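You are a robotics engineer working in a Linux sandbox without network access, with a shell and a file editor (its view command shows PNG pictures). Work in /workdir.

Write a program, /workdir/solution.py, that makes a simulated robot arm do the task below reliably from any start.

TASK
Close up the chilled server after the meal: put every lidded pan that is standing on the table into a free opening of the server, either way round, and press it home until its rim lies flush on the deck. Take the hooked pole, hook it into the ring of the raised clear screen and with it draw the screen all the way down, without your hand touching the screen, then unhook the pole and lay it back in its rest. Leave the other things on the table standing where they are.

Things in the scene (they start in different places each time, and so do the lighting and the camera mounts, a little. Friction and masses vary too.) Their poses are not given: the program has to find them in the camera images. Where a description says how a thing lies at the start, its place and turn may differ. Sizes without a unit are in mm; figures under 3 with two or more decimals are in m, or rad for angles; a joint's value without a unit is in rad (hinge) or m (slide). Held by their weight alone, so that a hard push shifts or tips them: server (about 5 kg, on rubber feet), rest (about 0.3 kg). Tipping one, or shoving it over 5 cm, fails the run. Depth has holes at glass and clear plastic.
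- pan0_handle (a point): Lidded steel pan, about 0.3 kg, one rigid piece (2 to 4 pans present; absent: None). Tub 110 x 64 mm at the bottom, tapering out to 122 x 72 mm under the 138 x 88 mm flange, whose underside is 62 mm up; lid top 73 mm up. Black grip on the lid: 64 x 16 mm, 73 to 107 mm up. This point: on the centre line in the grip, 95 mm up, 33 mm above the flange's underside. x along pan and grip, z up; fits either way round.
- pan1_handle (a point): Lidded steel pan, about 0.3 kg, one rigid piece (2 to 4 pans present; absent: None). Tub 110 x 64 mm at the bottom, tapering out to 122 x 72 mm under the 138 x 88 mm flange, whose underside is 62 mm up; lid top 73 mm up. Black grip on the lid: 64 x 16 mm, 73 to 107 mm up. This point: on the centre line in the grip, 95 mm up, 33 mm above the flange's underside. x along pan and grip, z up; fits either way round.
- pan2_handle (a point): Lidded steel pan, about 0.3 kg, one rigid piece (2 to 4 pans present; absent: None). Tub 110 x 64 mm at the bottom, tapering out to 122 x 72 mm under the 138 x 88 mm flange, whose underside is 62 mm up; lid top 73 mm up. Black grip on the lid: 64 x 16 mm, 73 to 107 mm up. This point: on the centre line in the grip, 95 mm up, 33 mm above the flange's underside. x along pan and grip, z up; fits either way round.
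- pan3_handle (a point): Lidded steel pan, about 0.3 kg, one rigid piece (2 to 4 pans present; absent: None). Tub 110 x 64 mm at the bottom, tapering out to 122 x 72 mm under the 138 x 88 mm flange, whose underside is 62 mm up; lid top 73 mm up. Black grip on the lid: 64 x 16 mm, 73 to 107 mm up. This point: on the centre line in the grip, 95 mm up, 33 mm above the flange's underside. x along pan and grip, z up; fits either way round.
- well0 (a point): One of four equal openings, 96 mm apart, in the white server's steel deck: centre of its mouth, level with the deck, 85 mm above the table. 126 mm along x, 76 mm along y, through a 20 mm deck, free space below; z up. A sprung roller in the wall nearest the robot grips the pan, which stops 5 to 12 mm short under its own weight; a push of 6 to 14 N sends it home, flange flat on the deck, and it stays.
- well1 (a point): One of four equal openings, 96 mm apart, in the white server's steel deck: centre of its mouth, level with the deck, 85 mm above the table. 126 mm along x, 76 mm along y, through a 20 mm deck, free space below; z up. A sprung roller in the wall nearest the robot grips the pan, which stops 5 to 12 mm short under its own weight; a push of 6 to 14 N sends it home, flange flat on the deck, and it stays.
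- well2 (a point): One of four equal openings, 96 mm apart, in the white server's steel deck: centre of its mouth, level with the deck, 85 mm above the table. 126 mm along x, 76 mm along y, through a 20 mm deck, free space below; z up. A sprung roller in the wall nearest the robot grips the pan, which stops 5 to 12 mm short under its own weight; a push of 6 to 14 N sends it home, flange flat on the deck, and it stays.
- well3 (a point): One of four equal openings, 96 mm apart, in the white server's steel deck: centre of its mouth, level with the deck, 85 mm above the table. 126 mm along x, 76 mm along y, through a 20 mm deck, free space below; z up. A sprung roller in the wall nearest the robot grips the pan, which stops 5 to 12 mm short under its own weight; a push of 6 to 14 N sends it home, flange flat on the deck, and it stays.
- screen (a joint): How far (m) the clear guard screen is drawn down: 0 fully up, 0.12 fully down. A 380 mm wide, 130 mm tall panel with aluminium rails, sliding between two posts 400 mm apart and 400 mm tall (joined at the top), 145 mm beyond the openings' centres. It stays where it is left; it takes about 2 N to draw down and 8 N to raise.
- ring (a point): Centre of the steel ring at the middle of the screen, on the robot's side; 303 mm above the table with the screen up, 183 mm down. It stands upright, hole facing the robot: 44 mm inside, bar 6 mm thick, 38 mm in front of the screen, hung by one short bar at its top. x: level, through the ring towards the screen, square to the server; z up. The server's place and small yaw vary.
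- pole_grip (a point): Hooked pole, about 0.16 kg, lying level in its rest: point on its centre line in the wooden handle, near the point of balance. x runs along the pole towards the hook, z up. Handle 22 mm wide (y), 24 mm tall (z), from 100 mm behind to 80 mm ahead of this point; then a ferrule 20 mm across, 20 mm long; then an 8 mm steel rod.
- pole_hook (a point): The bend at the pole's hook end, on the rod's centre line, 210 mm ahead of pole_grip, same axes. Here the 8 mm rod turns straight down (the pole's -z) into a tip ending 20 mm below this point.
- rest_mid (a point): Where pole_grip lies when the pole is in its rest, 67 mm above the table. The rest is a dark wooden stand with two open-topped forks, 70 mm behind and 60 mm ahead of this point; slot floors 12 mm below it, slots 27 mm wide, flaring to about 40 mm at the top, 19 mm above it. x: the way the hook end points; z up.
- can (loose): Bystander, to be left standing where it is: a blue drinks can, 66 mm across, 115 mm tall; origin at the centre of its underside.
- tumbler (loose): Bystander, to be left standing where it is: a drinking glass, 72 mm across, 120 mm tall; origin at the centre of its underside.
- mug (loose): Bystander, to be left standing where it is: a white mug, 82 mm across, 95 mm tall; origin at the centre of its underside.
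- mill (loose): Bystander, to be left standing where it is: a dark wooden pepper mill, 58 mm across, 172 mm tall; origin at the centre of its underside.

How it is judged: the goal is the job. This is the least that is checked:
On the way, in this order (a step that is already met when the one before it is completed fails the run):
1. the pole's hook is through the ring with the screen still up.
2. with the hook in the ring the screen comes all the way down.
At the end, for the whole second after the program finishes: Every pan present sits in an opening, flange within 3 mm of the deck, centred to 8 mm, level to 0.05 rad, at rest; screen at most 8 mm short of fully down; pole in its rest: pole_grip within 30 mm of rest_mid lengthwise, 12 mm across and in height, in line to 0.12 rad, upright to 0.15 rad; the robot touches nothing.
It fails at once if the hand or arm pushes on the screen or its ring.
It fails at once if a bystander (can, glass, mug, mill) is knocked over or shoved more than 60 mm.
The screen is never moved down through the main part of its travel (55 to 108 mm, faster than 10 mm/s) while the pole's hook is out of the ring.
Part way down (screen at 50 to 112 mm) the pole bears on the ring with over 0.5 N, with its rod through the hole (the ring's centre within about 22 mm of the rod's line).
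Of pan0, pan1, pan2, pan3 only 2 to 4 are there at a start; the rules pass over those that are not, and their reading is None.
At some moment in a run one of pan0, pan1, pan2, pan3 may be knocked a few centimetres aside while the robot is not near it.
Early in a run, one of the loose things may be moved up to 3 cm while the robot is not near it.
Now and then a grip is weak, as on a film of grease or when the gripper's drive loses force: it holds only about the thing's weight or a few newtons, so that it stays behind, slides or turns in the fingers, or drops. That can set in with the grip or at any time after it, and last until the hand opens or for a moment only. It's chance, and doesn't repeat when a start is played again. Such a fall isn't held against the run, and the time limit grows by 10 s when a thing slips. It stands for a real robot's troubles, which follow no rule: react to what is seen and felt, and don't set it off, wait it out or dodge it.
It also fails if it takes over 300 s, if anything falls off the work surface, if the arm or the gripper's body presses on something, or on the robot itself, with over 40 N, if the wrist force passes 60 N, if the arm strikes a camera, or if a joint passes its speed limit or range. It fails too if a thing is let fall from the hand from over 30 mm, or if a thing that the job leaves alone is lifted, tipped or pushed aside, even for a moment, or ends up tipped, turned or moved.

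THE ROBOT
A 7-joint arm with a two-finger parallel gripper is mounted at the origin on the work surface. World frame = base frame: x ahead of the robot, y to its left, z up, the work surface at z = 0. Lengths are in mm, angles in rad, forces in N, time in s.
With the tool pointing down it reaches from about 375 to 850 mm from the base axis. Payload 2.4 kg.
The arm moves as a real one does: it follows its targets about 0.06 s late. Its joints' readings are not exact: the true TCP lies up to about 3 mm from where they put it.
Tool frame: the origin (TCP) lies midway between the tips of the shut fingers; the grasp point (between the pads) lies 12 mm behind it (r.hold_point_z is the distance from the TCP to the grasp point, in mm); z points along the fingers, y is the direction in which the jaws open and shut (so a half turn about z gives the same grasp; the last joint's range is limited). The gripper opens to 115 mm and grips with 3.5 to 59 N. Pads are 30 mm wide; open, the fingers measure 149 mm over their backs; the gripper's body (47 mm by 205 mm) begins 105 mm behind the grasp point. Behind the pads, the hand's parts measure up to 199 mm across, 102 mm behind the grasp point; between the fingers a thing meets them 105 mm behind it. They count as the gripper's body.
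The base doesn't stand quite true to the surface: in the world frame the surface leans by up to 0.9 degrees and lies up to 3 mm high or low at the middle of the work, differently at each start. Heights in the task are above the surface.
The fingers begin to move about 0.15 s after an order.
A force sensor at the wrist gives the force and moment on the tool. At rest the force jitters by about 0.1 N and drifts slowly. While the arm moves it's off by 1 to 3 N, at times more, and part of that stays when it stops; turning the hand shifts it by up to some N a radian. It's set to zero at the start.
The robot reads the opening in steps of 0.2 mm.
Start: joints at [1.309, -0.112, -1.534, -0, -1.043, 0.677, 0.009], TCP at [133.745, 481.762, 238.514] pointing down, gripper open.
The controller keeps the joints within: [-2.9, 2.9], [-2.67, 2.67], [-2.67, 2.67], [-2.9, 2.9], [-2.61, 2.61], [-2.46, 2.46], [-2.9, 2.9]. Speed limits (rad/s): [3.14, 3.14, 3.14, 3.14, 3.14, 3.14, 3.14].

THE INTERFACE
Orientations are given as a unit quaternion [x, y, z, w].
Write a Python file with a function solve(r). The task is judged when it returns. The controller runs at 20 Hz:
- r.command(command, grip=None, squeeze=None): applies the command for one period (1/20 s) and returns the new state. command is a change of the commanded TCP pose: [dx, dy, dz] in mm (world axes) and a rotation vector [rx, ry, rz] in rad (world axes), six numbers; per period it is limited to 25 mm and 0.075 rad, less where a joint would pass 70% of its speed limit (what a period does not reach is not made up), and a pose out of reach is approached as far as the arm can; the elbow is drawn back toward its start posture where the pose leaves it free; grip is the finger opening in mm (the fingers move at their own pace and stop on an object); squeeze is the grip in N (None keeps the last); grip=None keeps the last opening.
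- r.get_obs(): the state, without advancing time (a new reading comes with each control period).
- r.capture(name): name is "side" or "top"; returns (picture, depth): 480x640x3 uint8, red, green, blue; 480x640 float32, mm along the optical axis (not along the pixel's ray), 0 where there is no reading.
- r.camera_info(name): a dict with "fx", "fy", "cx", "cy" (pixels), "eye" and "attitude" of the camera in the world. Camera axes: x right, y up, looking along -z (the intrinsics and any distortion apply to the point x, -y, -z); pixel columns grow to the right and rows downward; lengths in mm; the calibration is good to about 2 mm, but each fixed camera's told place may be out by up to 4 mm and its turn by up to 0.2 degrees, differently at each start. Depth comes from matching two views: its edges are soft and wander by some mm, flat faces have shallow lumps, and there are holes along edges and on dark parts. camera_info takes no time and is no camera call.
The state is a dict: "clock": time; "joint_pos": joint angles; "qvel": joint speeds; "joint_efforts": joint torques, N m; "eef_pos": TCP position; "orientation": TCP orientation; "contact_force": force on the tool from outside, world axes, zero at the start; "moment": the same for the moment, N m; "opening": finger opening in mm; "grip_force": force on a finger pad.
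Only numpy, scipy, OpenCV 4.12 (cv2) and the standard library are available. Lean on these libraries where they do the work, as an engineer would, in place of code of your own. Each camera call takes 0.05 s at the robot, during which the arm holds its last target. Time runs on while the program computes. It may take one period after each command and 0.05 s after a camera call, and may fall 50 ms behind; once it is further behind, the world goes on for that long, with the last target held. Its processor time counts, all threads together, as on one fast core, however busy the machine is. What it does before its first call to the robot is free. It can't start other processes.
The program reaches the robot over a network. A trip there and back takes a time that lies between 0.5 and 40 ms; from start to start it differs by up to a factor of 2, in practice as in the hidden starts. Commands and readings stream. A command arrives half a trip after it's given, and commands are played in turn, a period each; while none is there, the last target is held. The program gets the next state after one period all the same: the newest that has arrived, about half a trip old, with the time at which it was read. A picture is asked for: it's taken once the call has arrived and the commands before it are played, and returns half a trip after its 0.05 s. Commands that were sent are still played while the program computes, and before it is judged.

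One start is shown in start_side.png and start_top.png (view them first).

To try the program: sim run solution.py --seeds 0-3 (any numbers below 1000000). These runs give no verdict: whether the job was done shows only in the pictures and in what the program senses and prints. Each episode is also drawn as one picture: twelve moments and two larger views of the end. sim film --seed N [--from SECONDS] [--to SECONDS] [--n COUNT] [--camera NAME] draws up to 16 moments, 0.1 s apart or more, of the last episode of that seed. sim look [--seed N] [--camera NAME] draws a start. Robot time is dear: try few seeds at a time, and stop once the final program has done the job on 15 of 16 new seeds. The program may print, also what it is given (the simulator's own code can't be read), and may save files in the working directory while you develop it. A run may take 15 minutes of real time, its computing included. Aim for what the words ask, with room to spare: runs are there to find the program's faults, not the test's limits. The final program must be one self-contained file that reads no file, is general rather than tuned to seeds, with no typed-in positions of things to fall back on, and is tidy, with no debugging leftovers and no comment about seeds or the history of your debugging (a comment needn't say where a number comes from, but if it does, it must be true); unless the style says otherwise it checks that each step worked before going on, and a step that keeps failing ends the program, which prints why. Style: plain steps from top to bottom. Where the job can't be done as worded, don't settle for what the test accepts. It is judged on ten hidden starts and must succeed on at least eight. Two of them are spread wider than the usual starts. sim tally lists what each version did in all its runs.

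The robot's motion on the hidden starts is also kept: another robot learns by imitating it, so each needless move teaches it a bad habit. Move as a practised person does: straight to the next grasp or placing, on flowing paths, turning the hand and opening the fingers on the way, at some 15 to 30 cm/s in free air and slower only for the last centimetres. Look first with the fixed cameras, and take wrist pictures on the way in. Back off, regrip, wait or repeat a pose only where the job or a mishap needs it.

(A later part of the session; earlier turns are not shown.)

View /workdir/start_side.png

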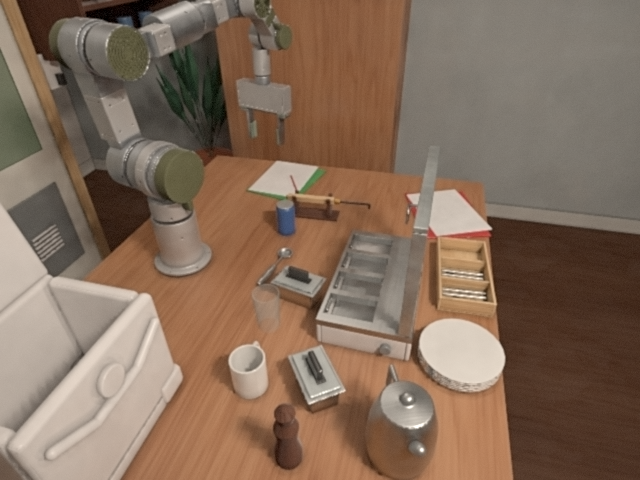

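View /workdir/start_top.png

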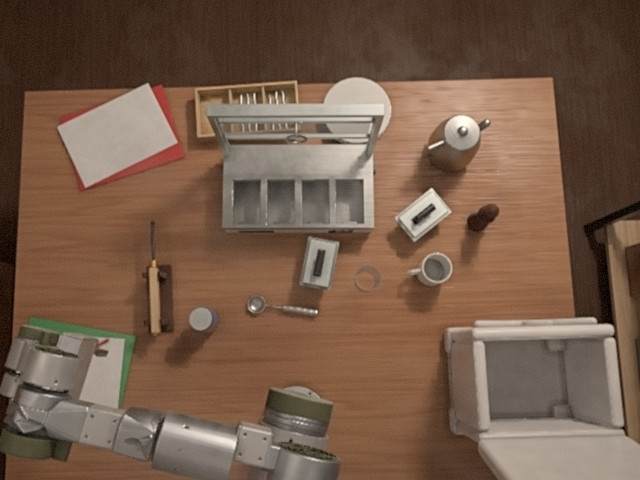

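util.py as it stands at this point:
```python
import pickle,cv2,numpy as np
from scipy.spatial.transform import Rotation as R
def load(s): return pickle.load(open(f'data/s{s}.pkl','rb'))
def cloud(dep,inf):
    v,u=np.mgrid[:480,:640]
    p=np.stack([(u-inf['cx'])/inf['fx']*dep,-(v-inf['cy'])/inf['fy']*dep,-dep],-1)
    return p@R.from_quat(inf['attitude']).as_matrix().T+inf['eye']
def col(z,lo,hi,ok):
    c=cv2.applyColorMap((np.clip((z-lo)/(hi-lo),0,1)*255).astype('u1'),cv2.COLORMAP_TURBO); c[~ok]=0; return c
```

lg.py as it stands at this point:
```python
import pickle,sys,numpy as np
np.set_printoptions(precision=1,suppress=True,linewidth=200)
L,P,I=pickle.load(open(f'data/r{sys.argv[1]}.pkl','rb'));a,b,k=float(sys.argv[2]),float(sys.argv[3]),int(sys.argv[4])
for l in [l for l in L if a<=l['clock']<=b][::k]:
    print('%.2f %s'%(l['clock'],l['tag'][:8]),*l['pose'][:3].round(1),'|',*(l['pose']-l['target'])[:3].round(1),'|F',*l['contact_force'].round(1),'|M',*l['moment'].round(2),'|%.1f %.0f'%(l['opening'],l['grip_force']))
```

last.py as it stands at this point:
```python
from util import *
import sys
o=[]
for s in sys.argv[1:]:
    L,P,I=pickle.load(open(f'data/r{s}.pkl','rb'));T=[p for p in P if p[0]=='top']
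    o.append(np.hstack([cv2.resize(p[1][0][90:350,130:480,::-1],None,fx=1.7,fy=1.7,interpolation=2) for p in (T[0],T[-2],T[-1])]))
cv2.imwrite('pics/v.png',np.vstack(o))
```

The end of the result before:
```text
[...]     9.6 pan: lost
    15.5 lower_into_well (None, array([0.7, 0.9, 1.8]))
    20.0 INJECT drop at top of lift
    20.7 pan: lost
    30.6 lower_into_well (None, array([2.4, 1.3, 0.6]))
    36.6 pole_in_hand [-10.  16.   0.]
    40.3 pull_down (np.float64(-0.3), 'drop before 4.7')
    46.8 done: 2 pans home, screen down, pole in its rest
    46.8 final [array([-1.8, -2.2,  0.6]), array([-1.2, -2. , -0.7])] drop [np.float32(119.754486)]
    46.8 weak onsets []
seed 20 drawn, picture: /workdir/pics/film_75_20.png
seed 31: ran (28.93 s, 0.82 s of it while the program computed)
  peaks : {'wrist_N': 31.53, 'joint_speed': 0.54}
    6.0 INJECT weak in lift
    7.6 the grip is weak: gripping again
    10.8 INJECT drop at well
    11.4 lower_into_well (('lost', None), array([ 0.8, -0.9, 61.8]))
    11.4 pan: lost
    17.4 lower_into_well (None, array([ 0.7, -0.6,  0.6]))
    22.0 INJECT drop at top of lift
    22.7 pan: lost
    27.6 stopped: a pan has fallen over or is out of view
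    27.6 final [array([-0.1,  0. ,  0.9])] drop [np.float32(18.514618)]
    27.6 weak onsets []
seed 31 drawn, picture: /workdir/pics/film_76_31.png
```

```bash
cd /workdir; python3 last.py 8 31
```

View /workdir/pics/v.png

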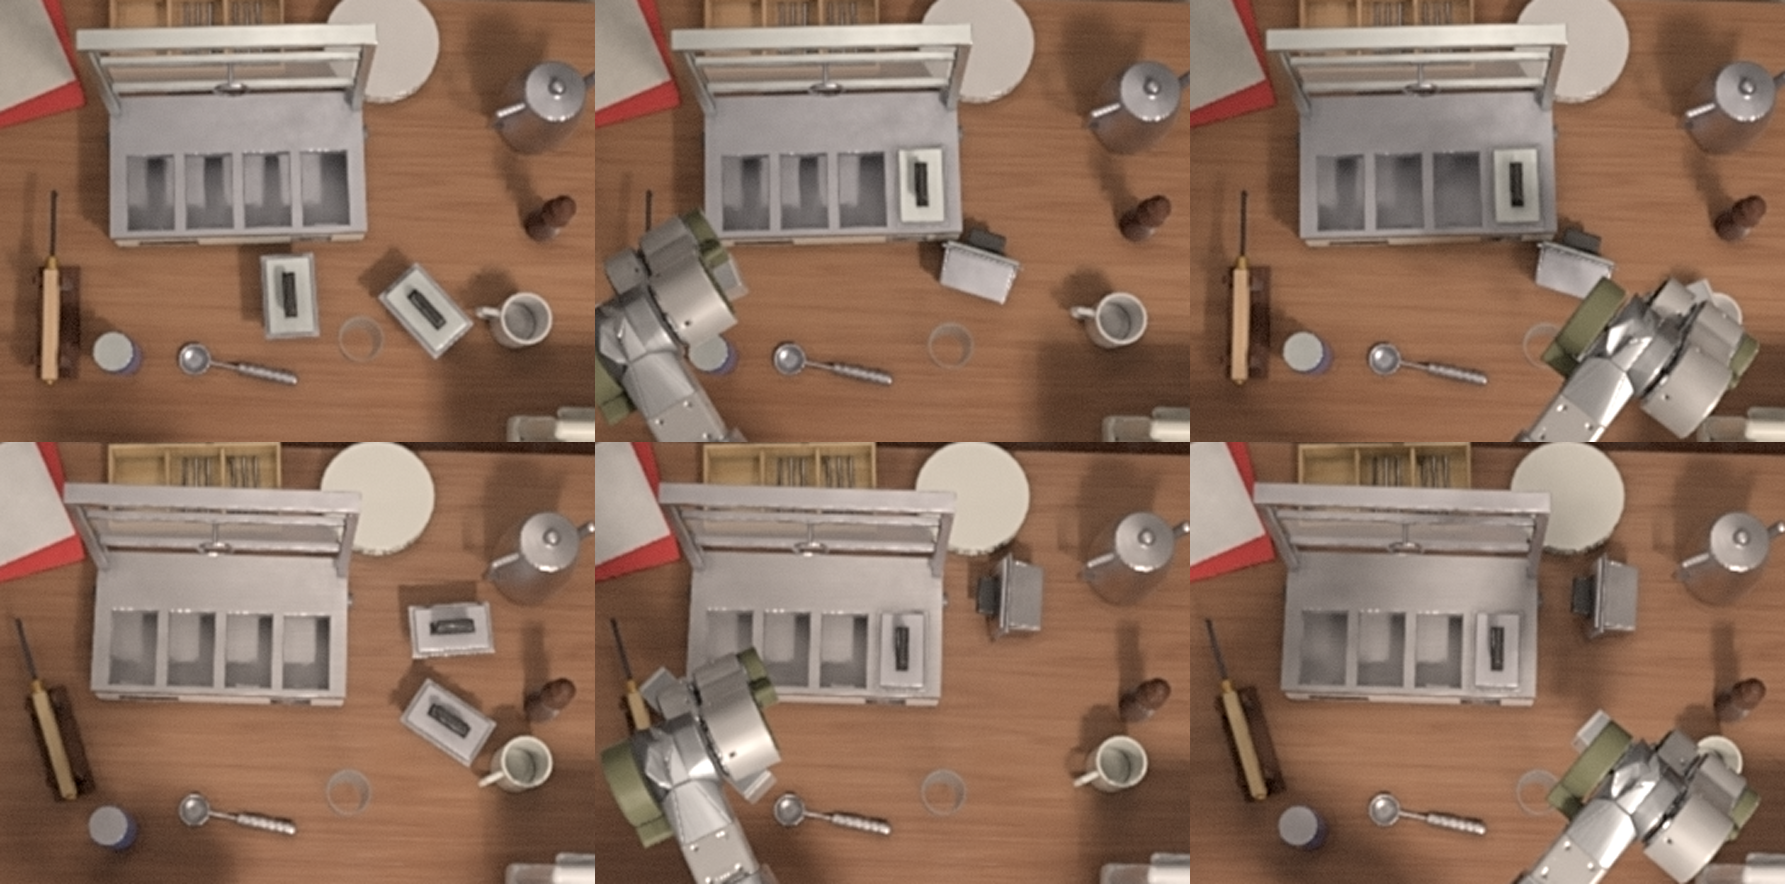

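```bash
cd /workdir; sim tally; python3 - <<'E'
from util import *
L,P,I=pickle.load(open('data/r8.pkl','rb'))
o=[]
for n,x,ob,w in P:
    im=(x[0][240:330,300:420] if n=='top' else x[0][250:370,210:370])[...,::-1];im=cv2.resize(im,(384,288),interpolation=2);cv2.putText(im,'%.1f'%ob['clock'],(5,20),0,.7,(0,0,255),2);o.append(im)
o+=[0*im]*(-len(o)%5);cv2.imwrite('pics/v.png',np.vstack([np.hstack(o[i:i+5]) for i in range(0,len(o),5)]))
E
```

View /workdir/pics/v.png

```text
version 1, grab.py: 2 runs, on seeds 0-1; peak wrist force 0 N, highest fall 0 mm, largest shift of a thing to be left alone 0 mm
version 2, grab.py: 12 runs, on seeds 0-11; peak wrist force 1 N, highest fall 0 mm, largest shift of a thing to be left alone 0 mm
version 3, probe.py: 1 runs, on seeds 0; peak wrist force 4 N, highest fall 0 mm, largest shift of a thing to be left alone 0 mm
version 4, grab.py: 24 runs, on seeds 12-35; peak wrist force 1 N, highest fall 0 mm, largest shift of a thing to be left alone 0 mm
version 5, probe.py: 8 runs, on seeds 1,3-4,9,12,20,24,27; peak wrist force 18 N, highest fall 0 mm, largest shift of a thing to be left alone 0 mm
version 6, dev.py: 2 runs, on seeds 1-2; peak wrist force 29 N, highest fall 4 mm, largest shift of a thing to be left alone 0 mm
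version 7, dev.py: 4 runs, on seeds 3-4,7,11; peak wrist force 30 N, highest fall 0 mm, largest shift of a thing to be left alone 0 mm
version 8, dev.py: 8 runs, on seeds 9,12-13,19,21,26,28,33; peak wrist force 36 N, highest fall 1 mm, largest shift of a thing to be left alone 8 mm
version 9, dev.py: 4 runs, on seeds 5,8,15,20; peak wrist force 6 N, highest fall 112 mm, largest shift of a thing to be left alone 0 mm
version 10, dev.py: 2 runs, on seeds 5,15; peak wrist force 26 N, highest fall 0 mm, largest shift of a thing to be left alone 0 mm
version 11, dev.py: 6 runs, on seeds 40-45; peak wrist force 29 N, highest fall 0 mm, largest shift of a thing to be left alone 0 mm
version 12, dev.py: 3 runs, on seeds 8,20,31; peak wrist force 32 N, highest fall 111 mm, largest shift of a thing to be left alone 14 mm
The program as it stands hasn't run.
```

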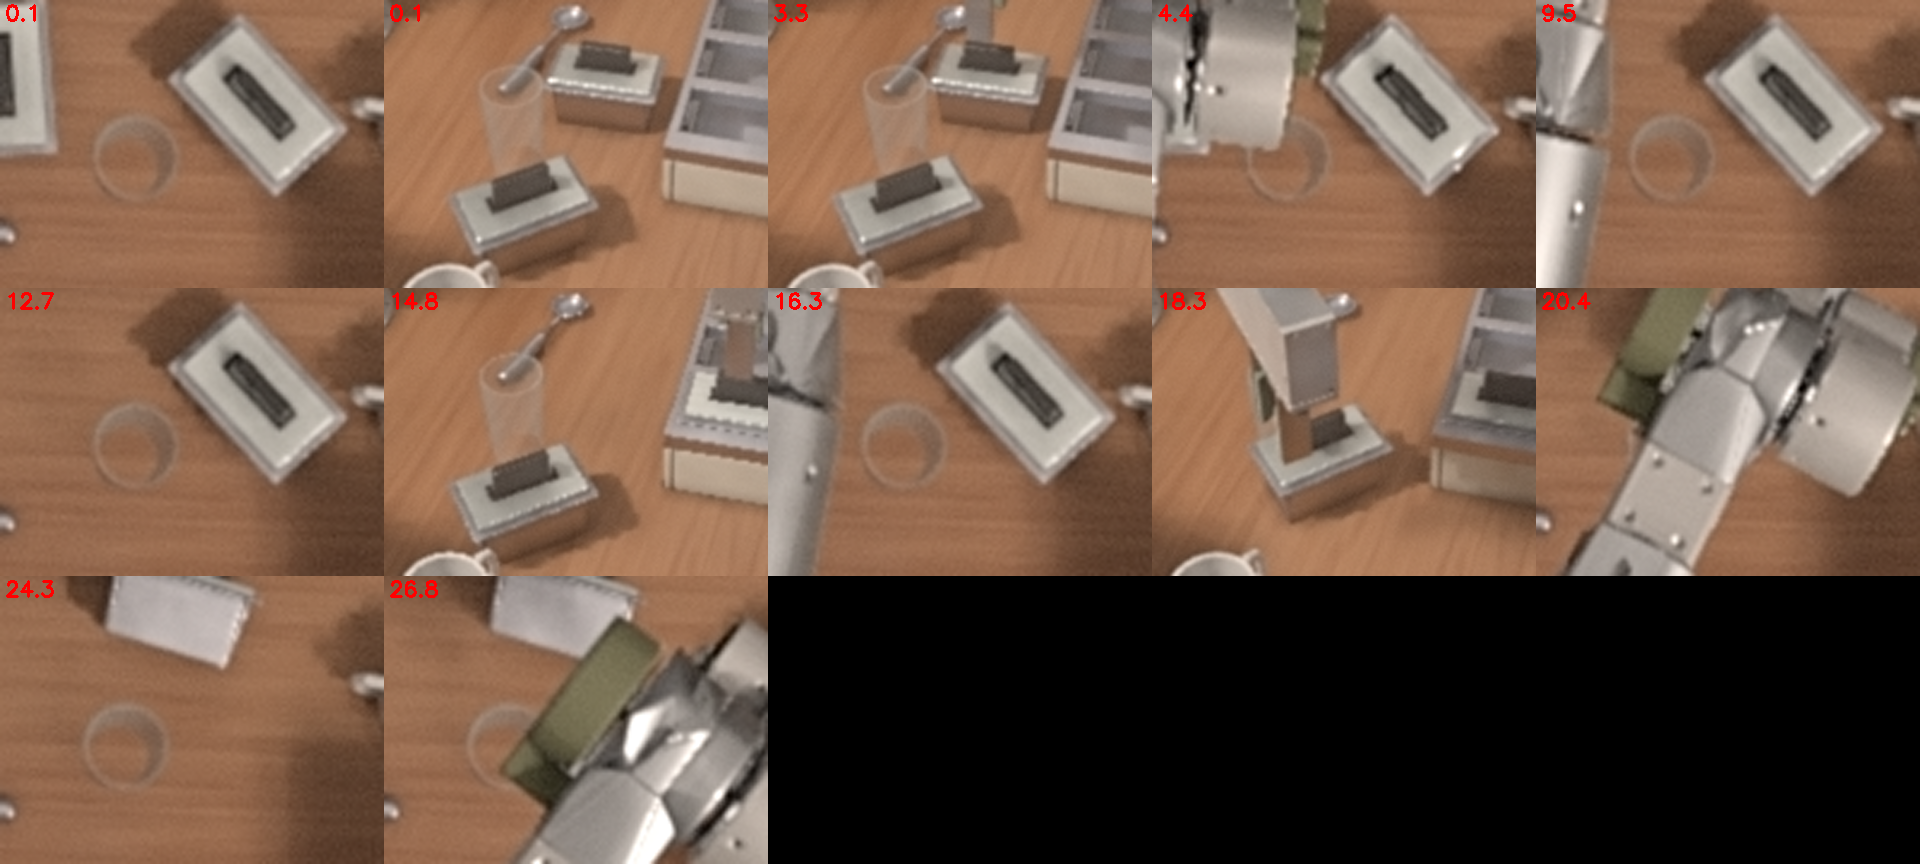

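```bash
cd /workdir; python3 - <<'E'
from util import *
o=[]
for s in (9,12,13,19,21,26,28,33):
    L,P,I=pickle.load(open(f'data/r{s}.pkl','rb'));T=[p for p in P if p[0]=='top']
    a,b=[cv2.cvtColor(t[1][0],cv2.COLOR_RGB2GRAY)[100:380,90:540] for t in(T[0],T[-1])]
    im=cv2.resize(np.dstack([b,b,a]),None,fx=1.45,fy=1.45,interpolation=2);cv2.putText(im,str(s),(5,20),0,.7,(0,0,255),2);o.append(im)
o.append(0*im);cv2.imwrite('pics/v.png',np.vstack([np.hstack(o[i:i+3]) for i in range(0,9,3)]))
E
```

View /workdir/pics/v.png

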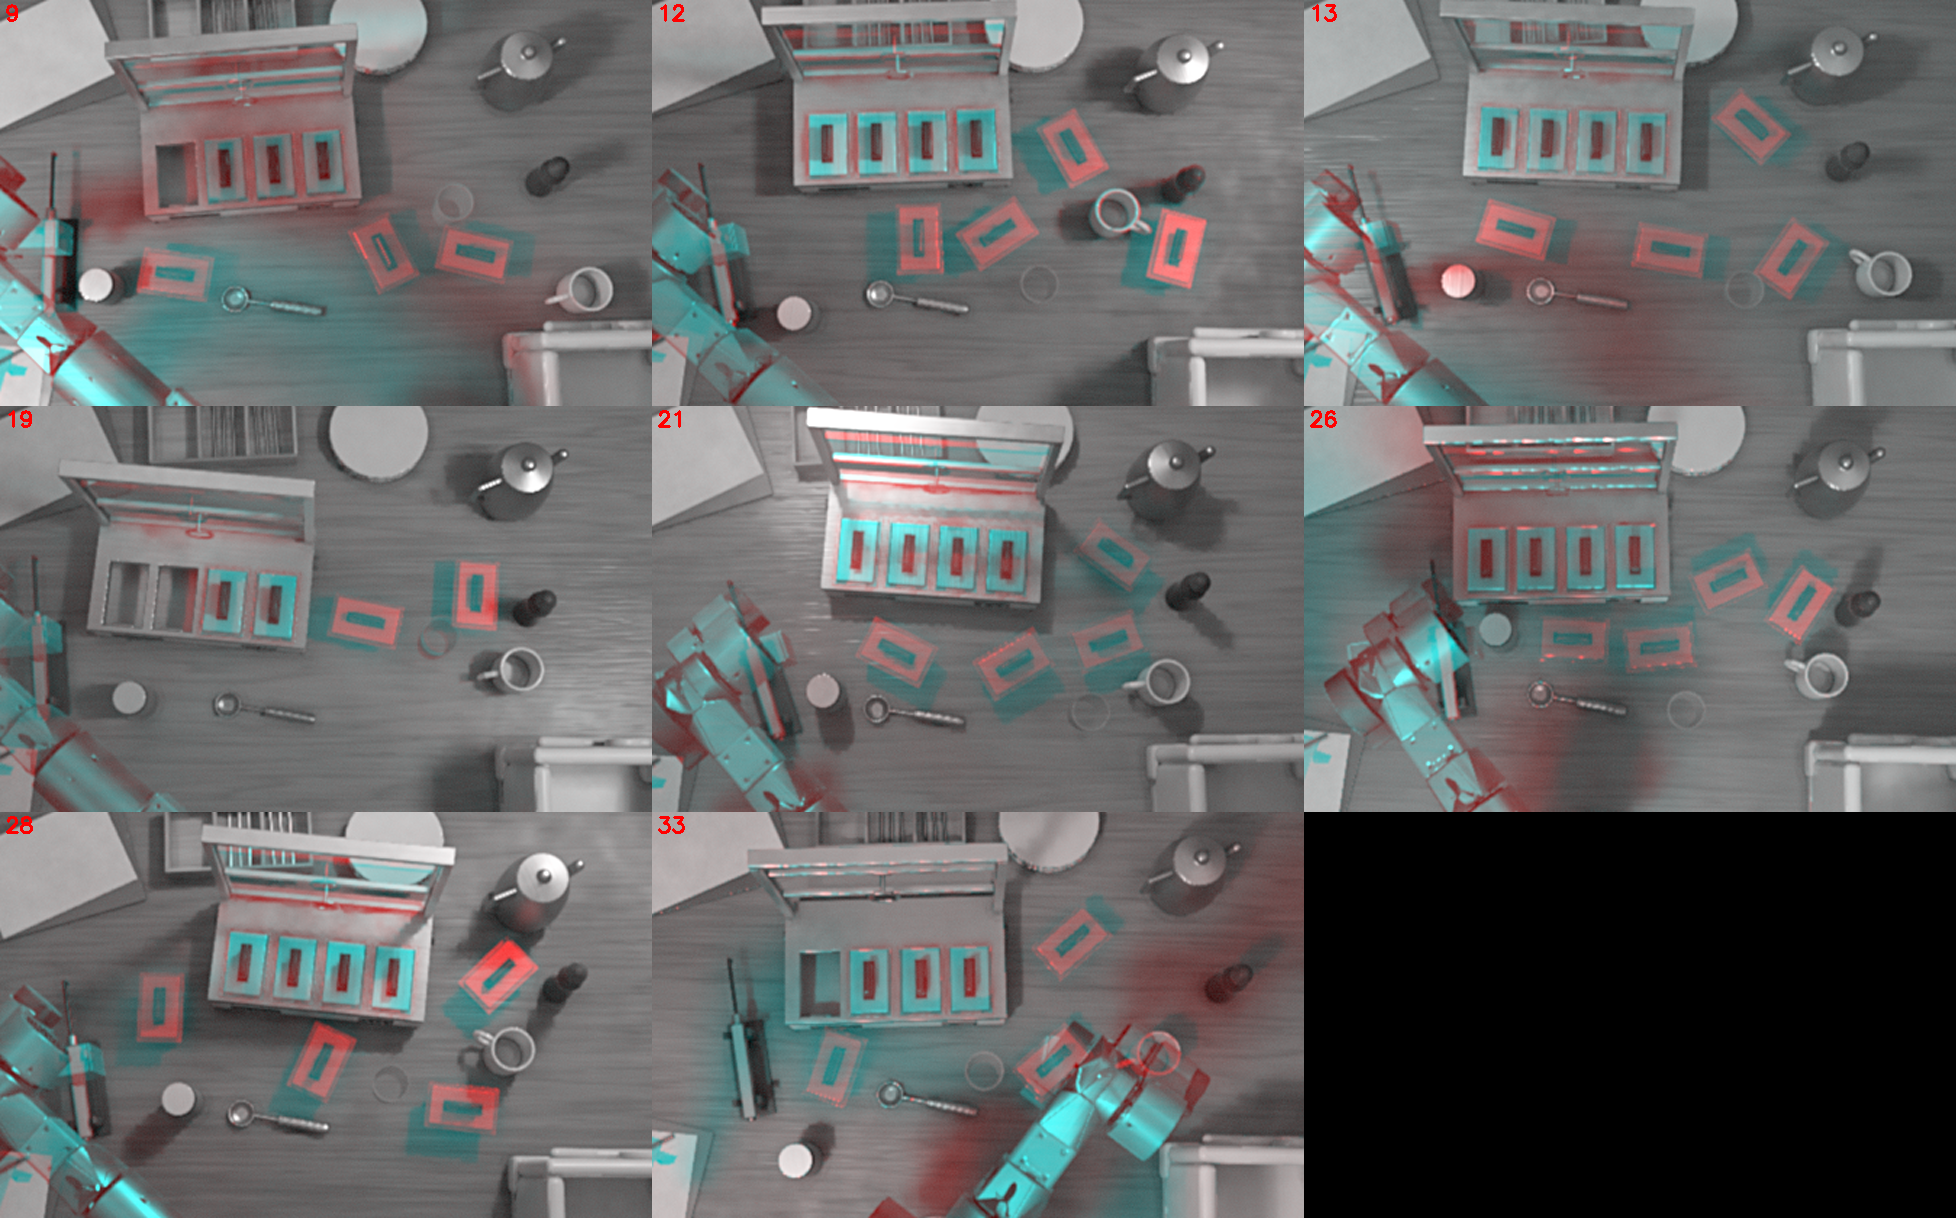

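```bash
cd /workdir; python3 - <<'E'
from util import *
L,P,I=pickle.load(open('data/r12.pkl','rb'))
o=[]
for n,x,ob,w in P:
    if ob['clock']>31: break
    im=(x[0][200:300,380:490] if n=='top' else x[0][300:470,170:360])[...,::-1];im=cv2.resize(im,(380,340),interpolation=2);cv2.putText(im,'%.1f'%ob['clock'],(5,20),0,.7,(0,0,255),2);o.append(im)
o+=[0*im]*(-len(o)%5);cv2.imwrite('pics/v.png',np.vstack([np.hstack(o[i:i+5]) for i in range(0,len(o),5)]))
E
python3 lg.py 12 18.2 24.4 3
```

View /workdir/pics/v.png

```text
18.23 take_pan 409.7 -466.8 137.6 | -1.6 1.4 -2.4 |F 0.1 0.5 0.2 |M -0.04 -0.01 -0.02 |48.0 0
18.38 take_pan 410.5 -467.5 137.1 | -3.8 0.4 -2.3 |F -0.3 0.7 0.2 |M -0.01 0.04 -0.01 |48.0 0
18.53 take_pan 413.6 -468.8 136.1 | -11.6 -2.0 -1.5 |F -1.0 0.3 0.4 |M -0.06 0.06 -0.02 |48.0 0
18.68 take_pan 427.8 -468.2 134.1 | -12.2 -2.8 -0.9 |F -0.1 -0.0 0.3 |M -0.03 0.03 -0.0 |48.0 0
18.83 take_pan 443.0 -464.8 130.6 | -6.4 -0.4 -2.8 |F 0.7 1.0 0.2 |M -0.04 -0.04 -0.01 |48.0 0
18.98 take_pan 451.1 -463.3 129.3 | -0.5 0.9 -3.7 |F 0.3 0.5 0.0 |M -0.04 -0.01 -0.02 |48.0 0
19.13 come_dow 452.0 -463.6 130.1 | 0.4 0.6 -2.2 |F -0.1 0.1 0.3 |M -0.07 0.01 -0.02 |48.0 0
19.28 come_dow 452.1 -463.5 129.8 | 0.5 0.7 6.0 |F -0.5 0.7 0.9 |M -0.02 0.05 -0.01 |48.0 0
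19.43 come_dow 454.6 -466.1 123.7 | 3.0 -1.9 17.3 |F 0.3 0.1 1.0 |M -0.06 0.01 -0.01 |48.0 0
19.58 come_dow 451.3 -463.0 100.3 | -0.3 1.2 9.3 |F -0.2 0.2 -0.6 |M -0.04 0.02 -0.02 |48.0 0
19.73 come_dow 450.8 -462.7 84.9 | -0.8 1.5 0.9 |F 0.0 0.3 -0.3 |M -0.05 0.03 -0.01 |43.0 0
19.88 come_dow 451.5 -463.4 80.4 | -0.2 0.8 -2.6 |F -0.3 0.3 0.1 |M -0.05 0.02 -0.01 |25.4 0
20.17 carry 452.2 -464.4 80.7 | 0.6 -0.2 -2.6 |F -0.3 -0.2 1.2 |M -0.28 0.09 -0.03 |15.9 26
20.32 halt 452.1 -464.4 80.6 | 0.5 -0.2 -3.9 |F 0.4 0.1 0.4 |M -0.18 0.0 -0.01 |16.1 5
20.47 carry 452.1 -464.4 80.6 | 0.5 -0.2 -3.9 |F 0.3 0.3 0.4 |M -0.14 -0.04 -0.01 |16.1 5
20.62 carry 452.0 -464.4 80.6 | 0.3 -0.2 -3.2 |F 0.5 0.1 0.2 |M -0.19 -0.05 -0.01 |16.1 5
20.77 carry 451.6 -464.2 80.6 | -0.0 -0.0 -2.5 |F 0.3 -0.0 0.2 |M -0.22 -0.06 -0.01 |16.1 5
20.92 hold 451.5 -464.1 80.5 | -0.2 0.1 -2.5 |F 0.2 -0.1 0.3 |M -0.25 -0.05 -0.01 |16.1 5
21.07 hold 451.3 -464.1 80.5 | -0.3 0.1 -2.5 |F 0.1 0.4 0.5 |M -0.04 -0.02 -0.01 |17.0 0
21.22 travel 450.9 -463.3 80.2 | -0.7 0.9 -3.0 |F -0.3 0.5 0.2 |M -0.03 0.03 -0.0 |32.4 0
21.37 travel 451.0 -463.2 80.4 | -0.6 1.0 -10.4 |F 0.0 0.0 -0.5 |M -0.09 -0.01 -0.01 |46.7 0
21.52 travel 448.4 -460.3 87.1 | -3.3 3.9 -28.5 |F -0.4 0.9 -1.6 |M -0.02 0.03 -0.0 |47.9 0
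21.67 travel 452.1 -463.9 119.1 | 0.5 0.3 -17.6 |F 0.2 -0.9 2.0 |M -0.05 0.0 -0.01 |48.0 0
21.82 travel 454.1 -466.1 141.2 | 2.4 -1.9 0.9 |F 0.0 -0.0 1.4 |M -0.06 0.01 -0.02 |48.0 0
22.04 come_dow 451.7 -463.5 139.7 | 0.1 0.7 -0.2 |F 0.1 0.2 0.7 |M -0.05 0.01 -0.02 |48.0 0
22.19 come_dow 451.9 -463.8 140.0 | 0.3 0.4 5.4 |F -0.0 -0.1 1.2 |M -0.09 -0.02 -0.01 |48.0 0
22.34 come_dow 452.0 -463.9 134.9 | 0.3 0.3 16.7 |F -0.8 -0.5 1.1 |M -0.07 0.0 -0.01 |48.0 0
22.49 come_dow 451.0 -463.0 112.9 | -0.6 1.2 13.9 |F -0.4 0.5 -0.3 |M -0.04 0.02 -0.01 |48.0 0
22.64 come_dow 450.3 -462.5 92.4 | -1.4 1.7 5.4 |F -0.2 0.7 -0.6 |M -0.04 0.02 -0.01 |48.0 0
22.79 come_dow 450.9 -463.3 82.7 | -0.7 0.9 -0.5 |F -0.1 0.2 -0.0 |M -0.05 0.01 -0.01 |37.5 0
23.08 hold 451.6 -464.0 81.2 | -0.0 0.2 -1.8 |F -0.4 0.2 2.0 |M -0.16 0.05 -0.01 |15.9 35
23.23 carry 451.9 -464.4 81.5 | 0.3 -0.2 -2.4 |F -0.3 0.4 1.4 |M -0.15 0.07 -0.0 |15.9 35
23.38 carry 451.9 -464.4 81.5 | 0.3 -0.2 -9.5 |F -0.3 0.3 1.5 |M -0.15 0.06 -0.0 |15.9 35
23.53 carry 449.3 -461.7 83.7 | -2.4 2.5 -29.7 |F -0.9 1.8 -5.1 |M 0.14 0.2 -0.01 |15.9 35
23.68 carry 450.3 -462.2 112.8 | -1.3 2.0 -37.2 |F -0.4 -0.9 -3.3 |M -0.07 0.16 -0.02 |15.9 35
23.83 carry 453.3 -464.7 156.8 | 1.7 -0.5 -33.7 |F 0.1 0.1 -2.4 |M -0.05 0.0 -0.01 |15.9 35
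23.98 carry 452.9 -464.5 197.7 | 1.1 -0.7 -32.8 |F -0.7 0.6 -1.8 |M -0.02 0.02 -0.02 |15.9 35
24.13 carry 452.8 -464.3 237.6 | -2.0 -9.4 -24.9 |F -1.1 0.1 -1.2 |M -0.14 0.02 -0.01 |15.9 35
24.28 carry 454.4 -456.4 267.5 | -9.6 -28.8 -8.3 |F -1.2 -2.0 -2.6 |M -0.18 0.11 -0.01 |15.9 35
```

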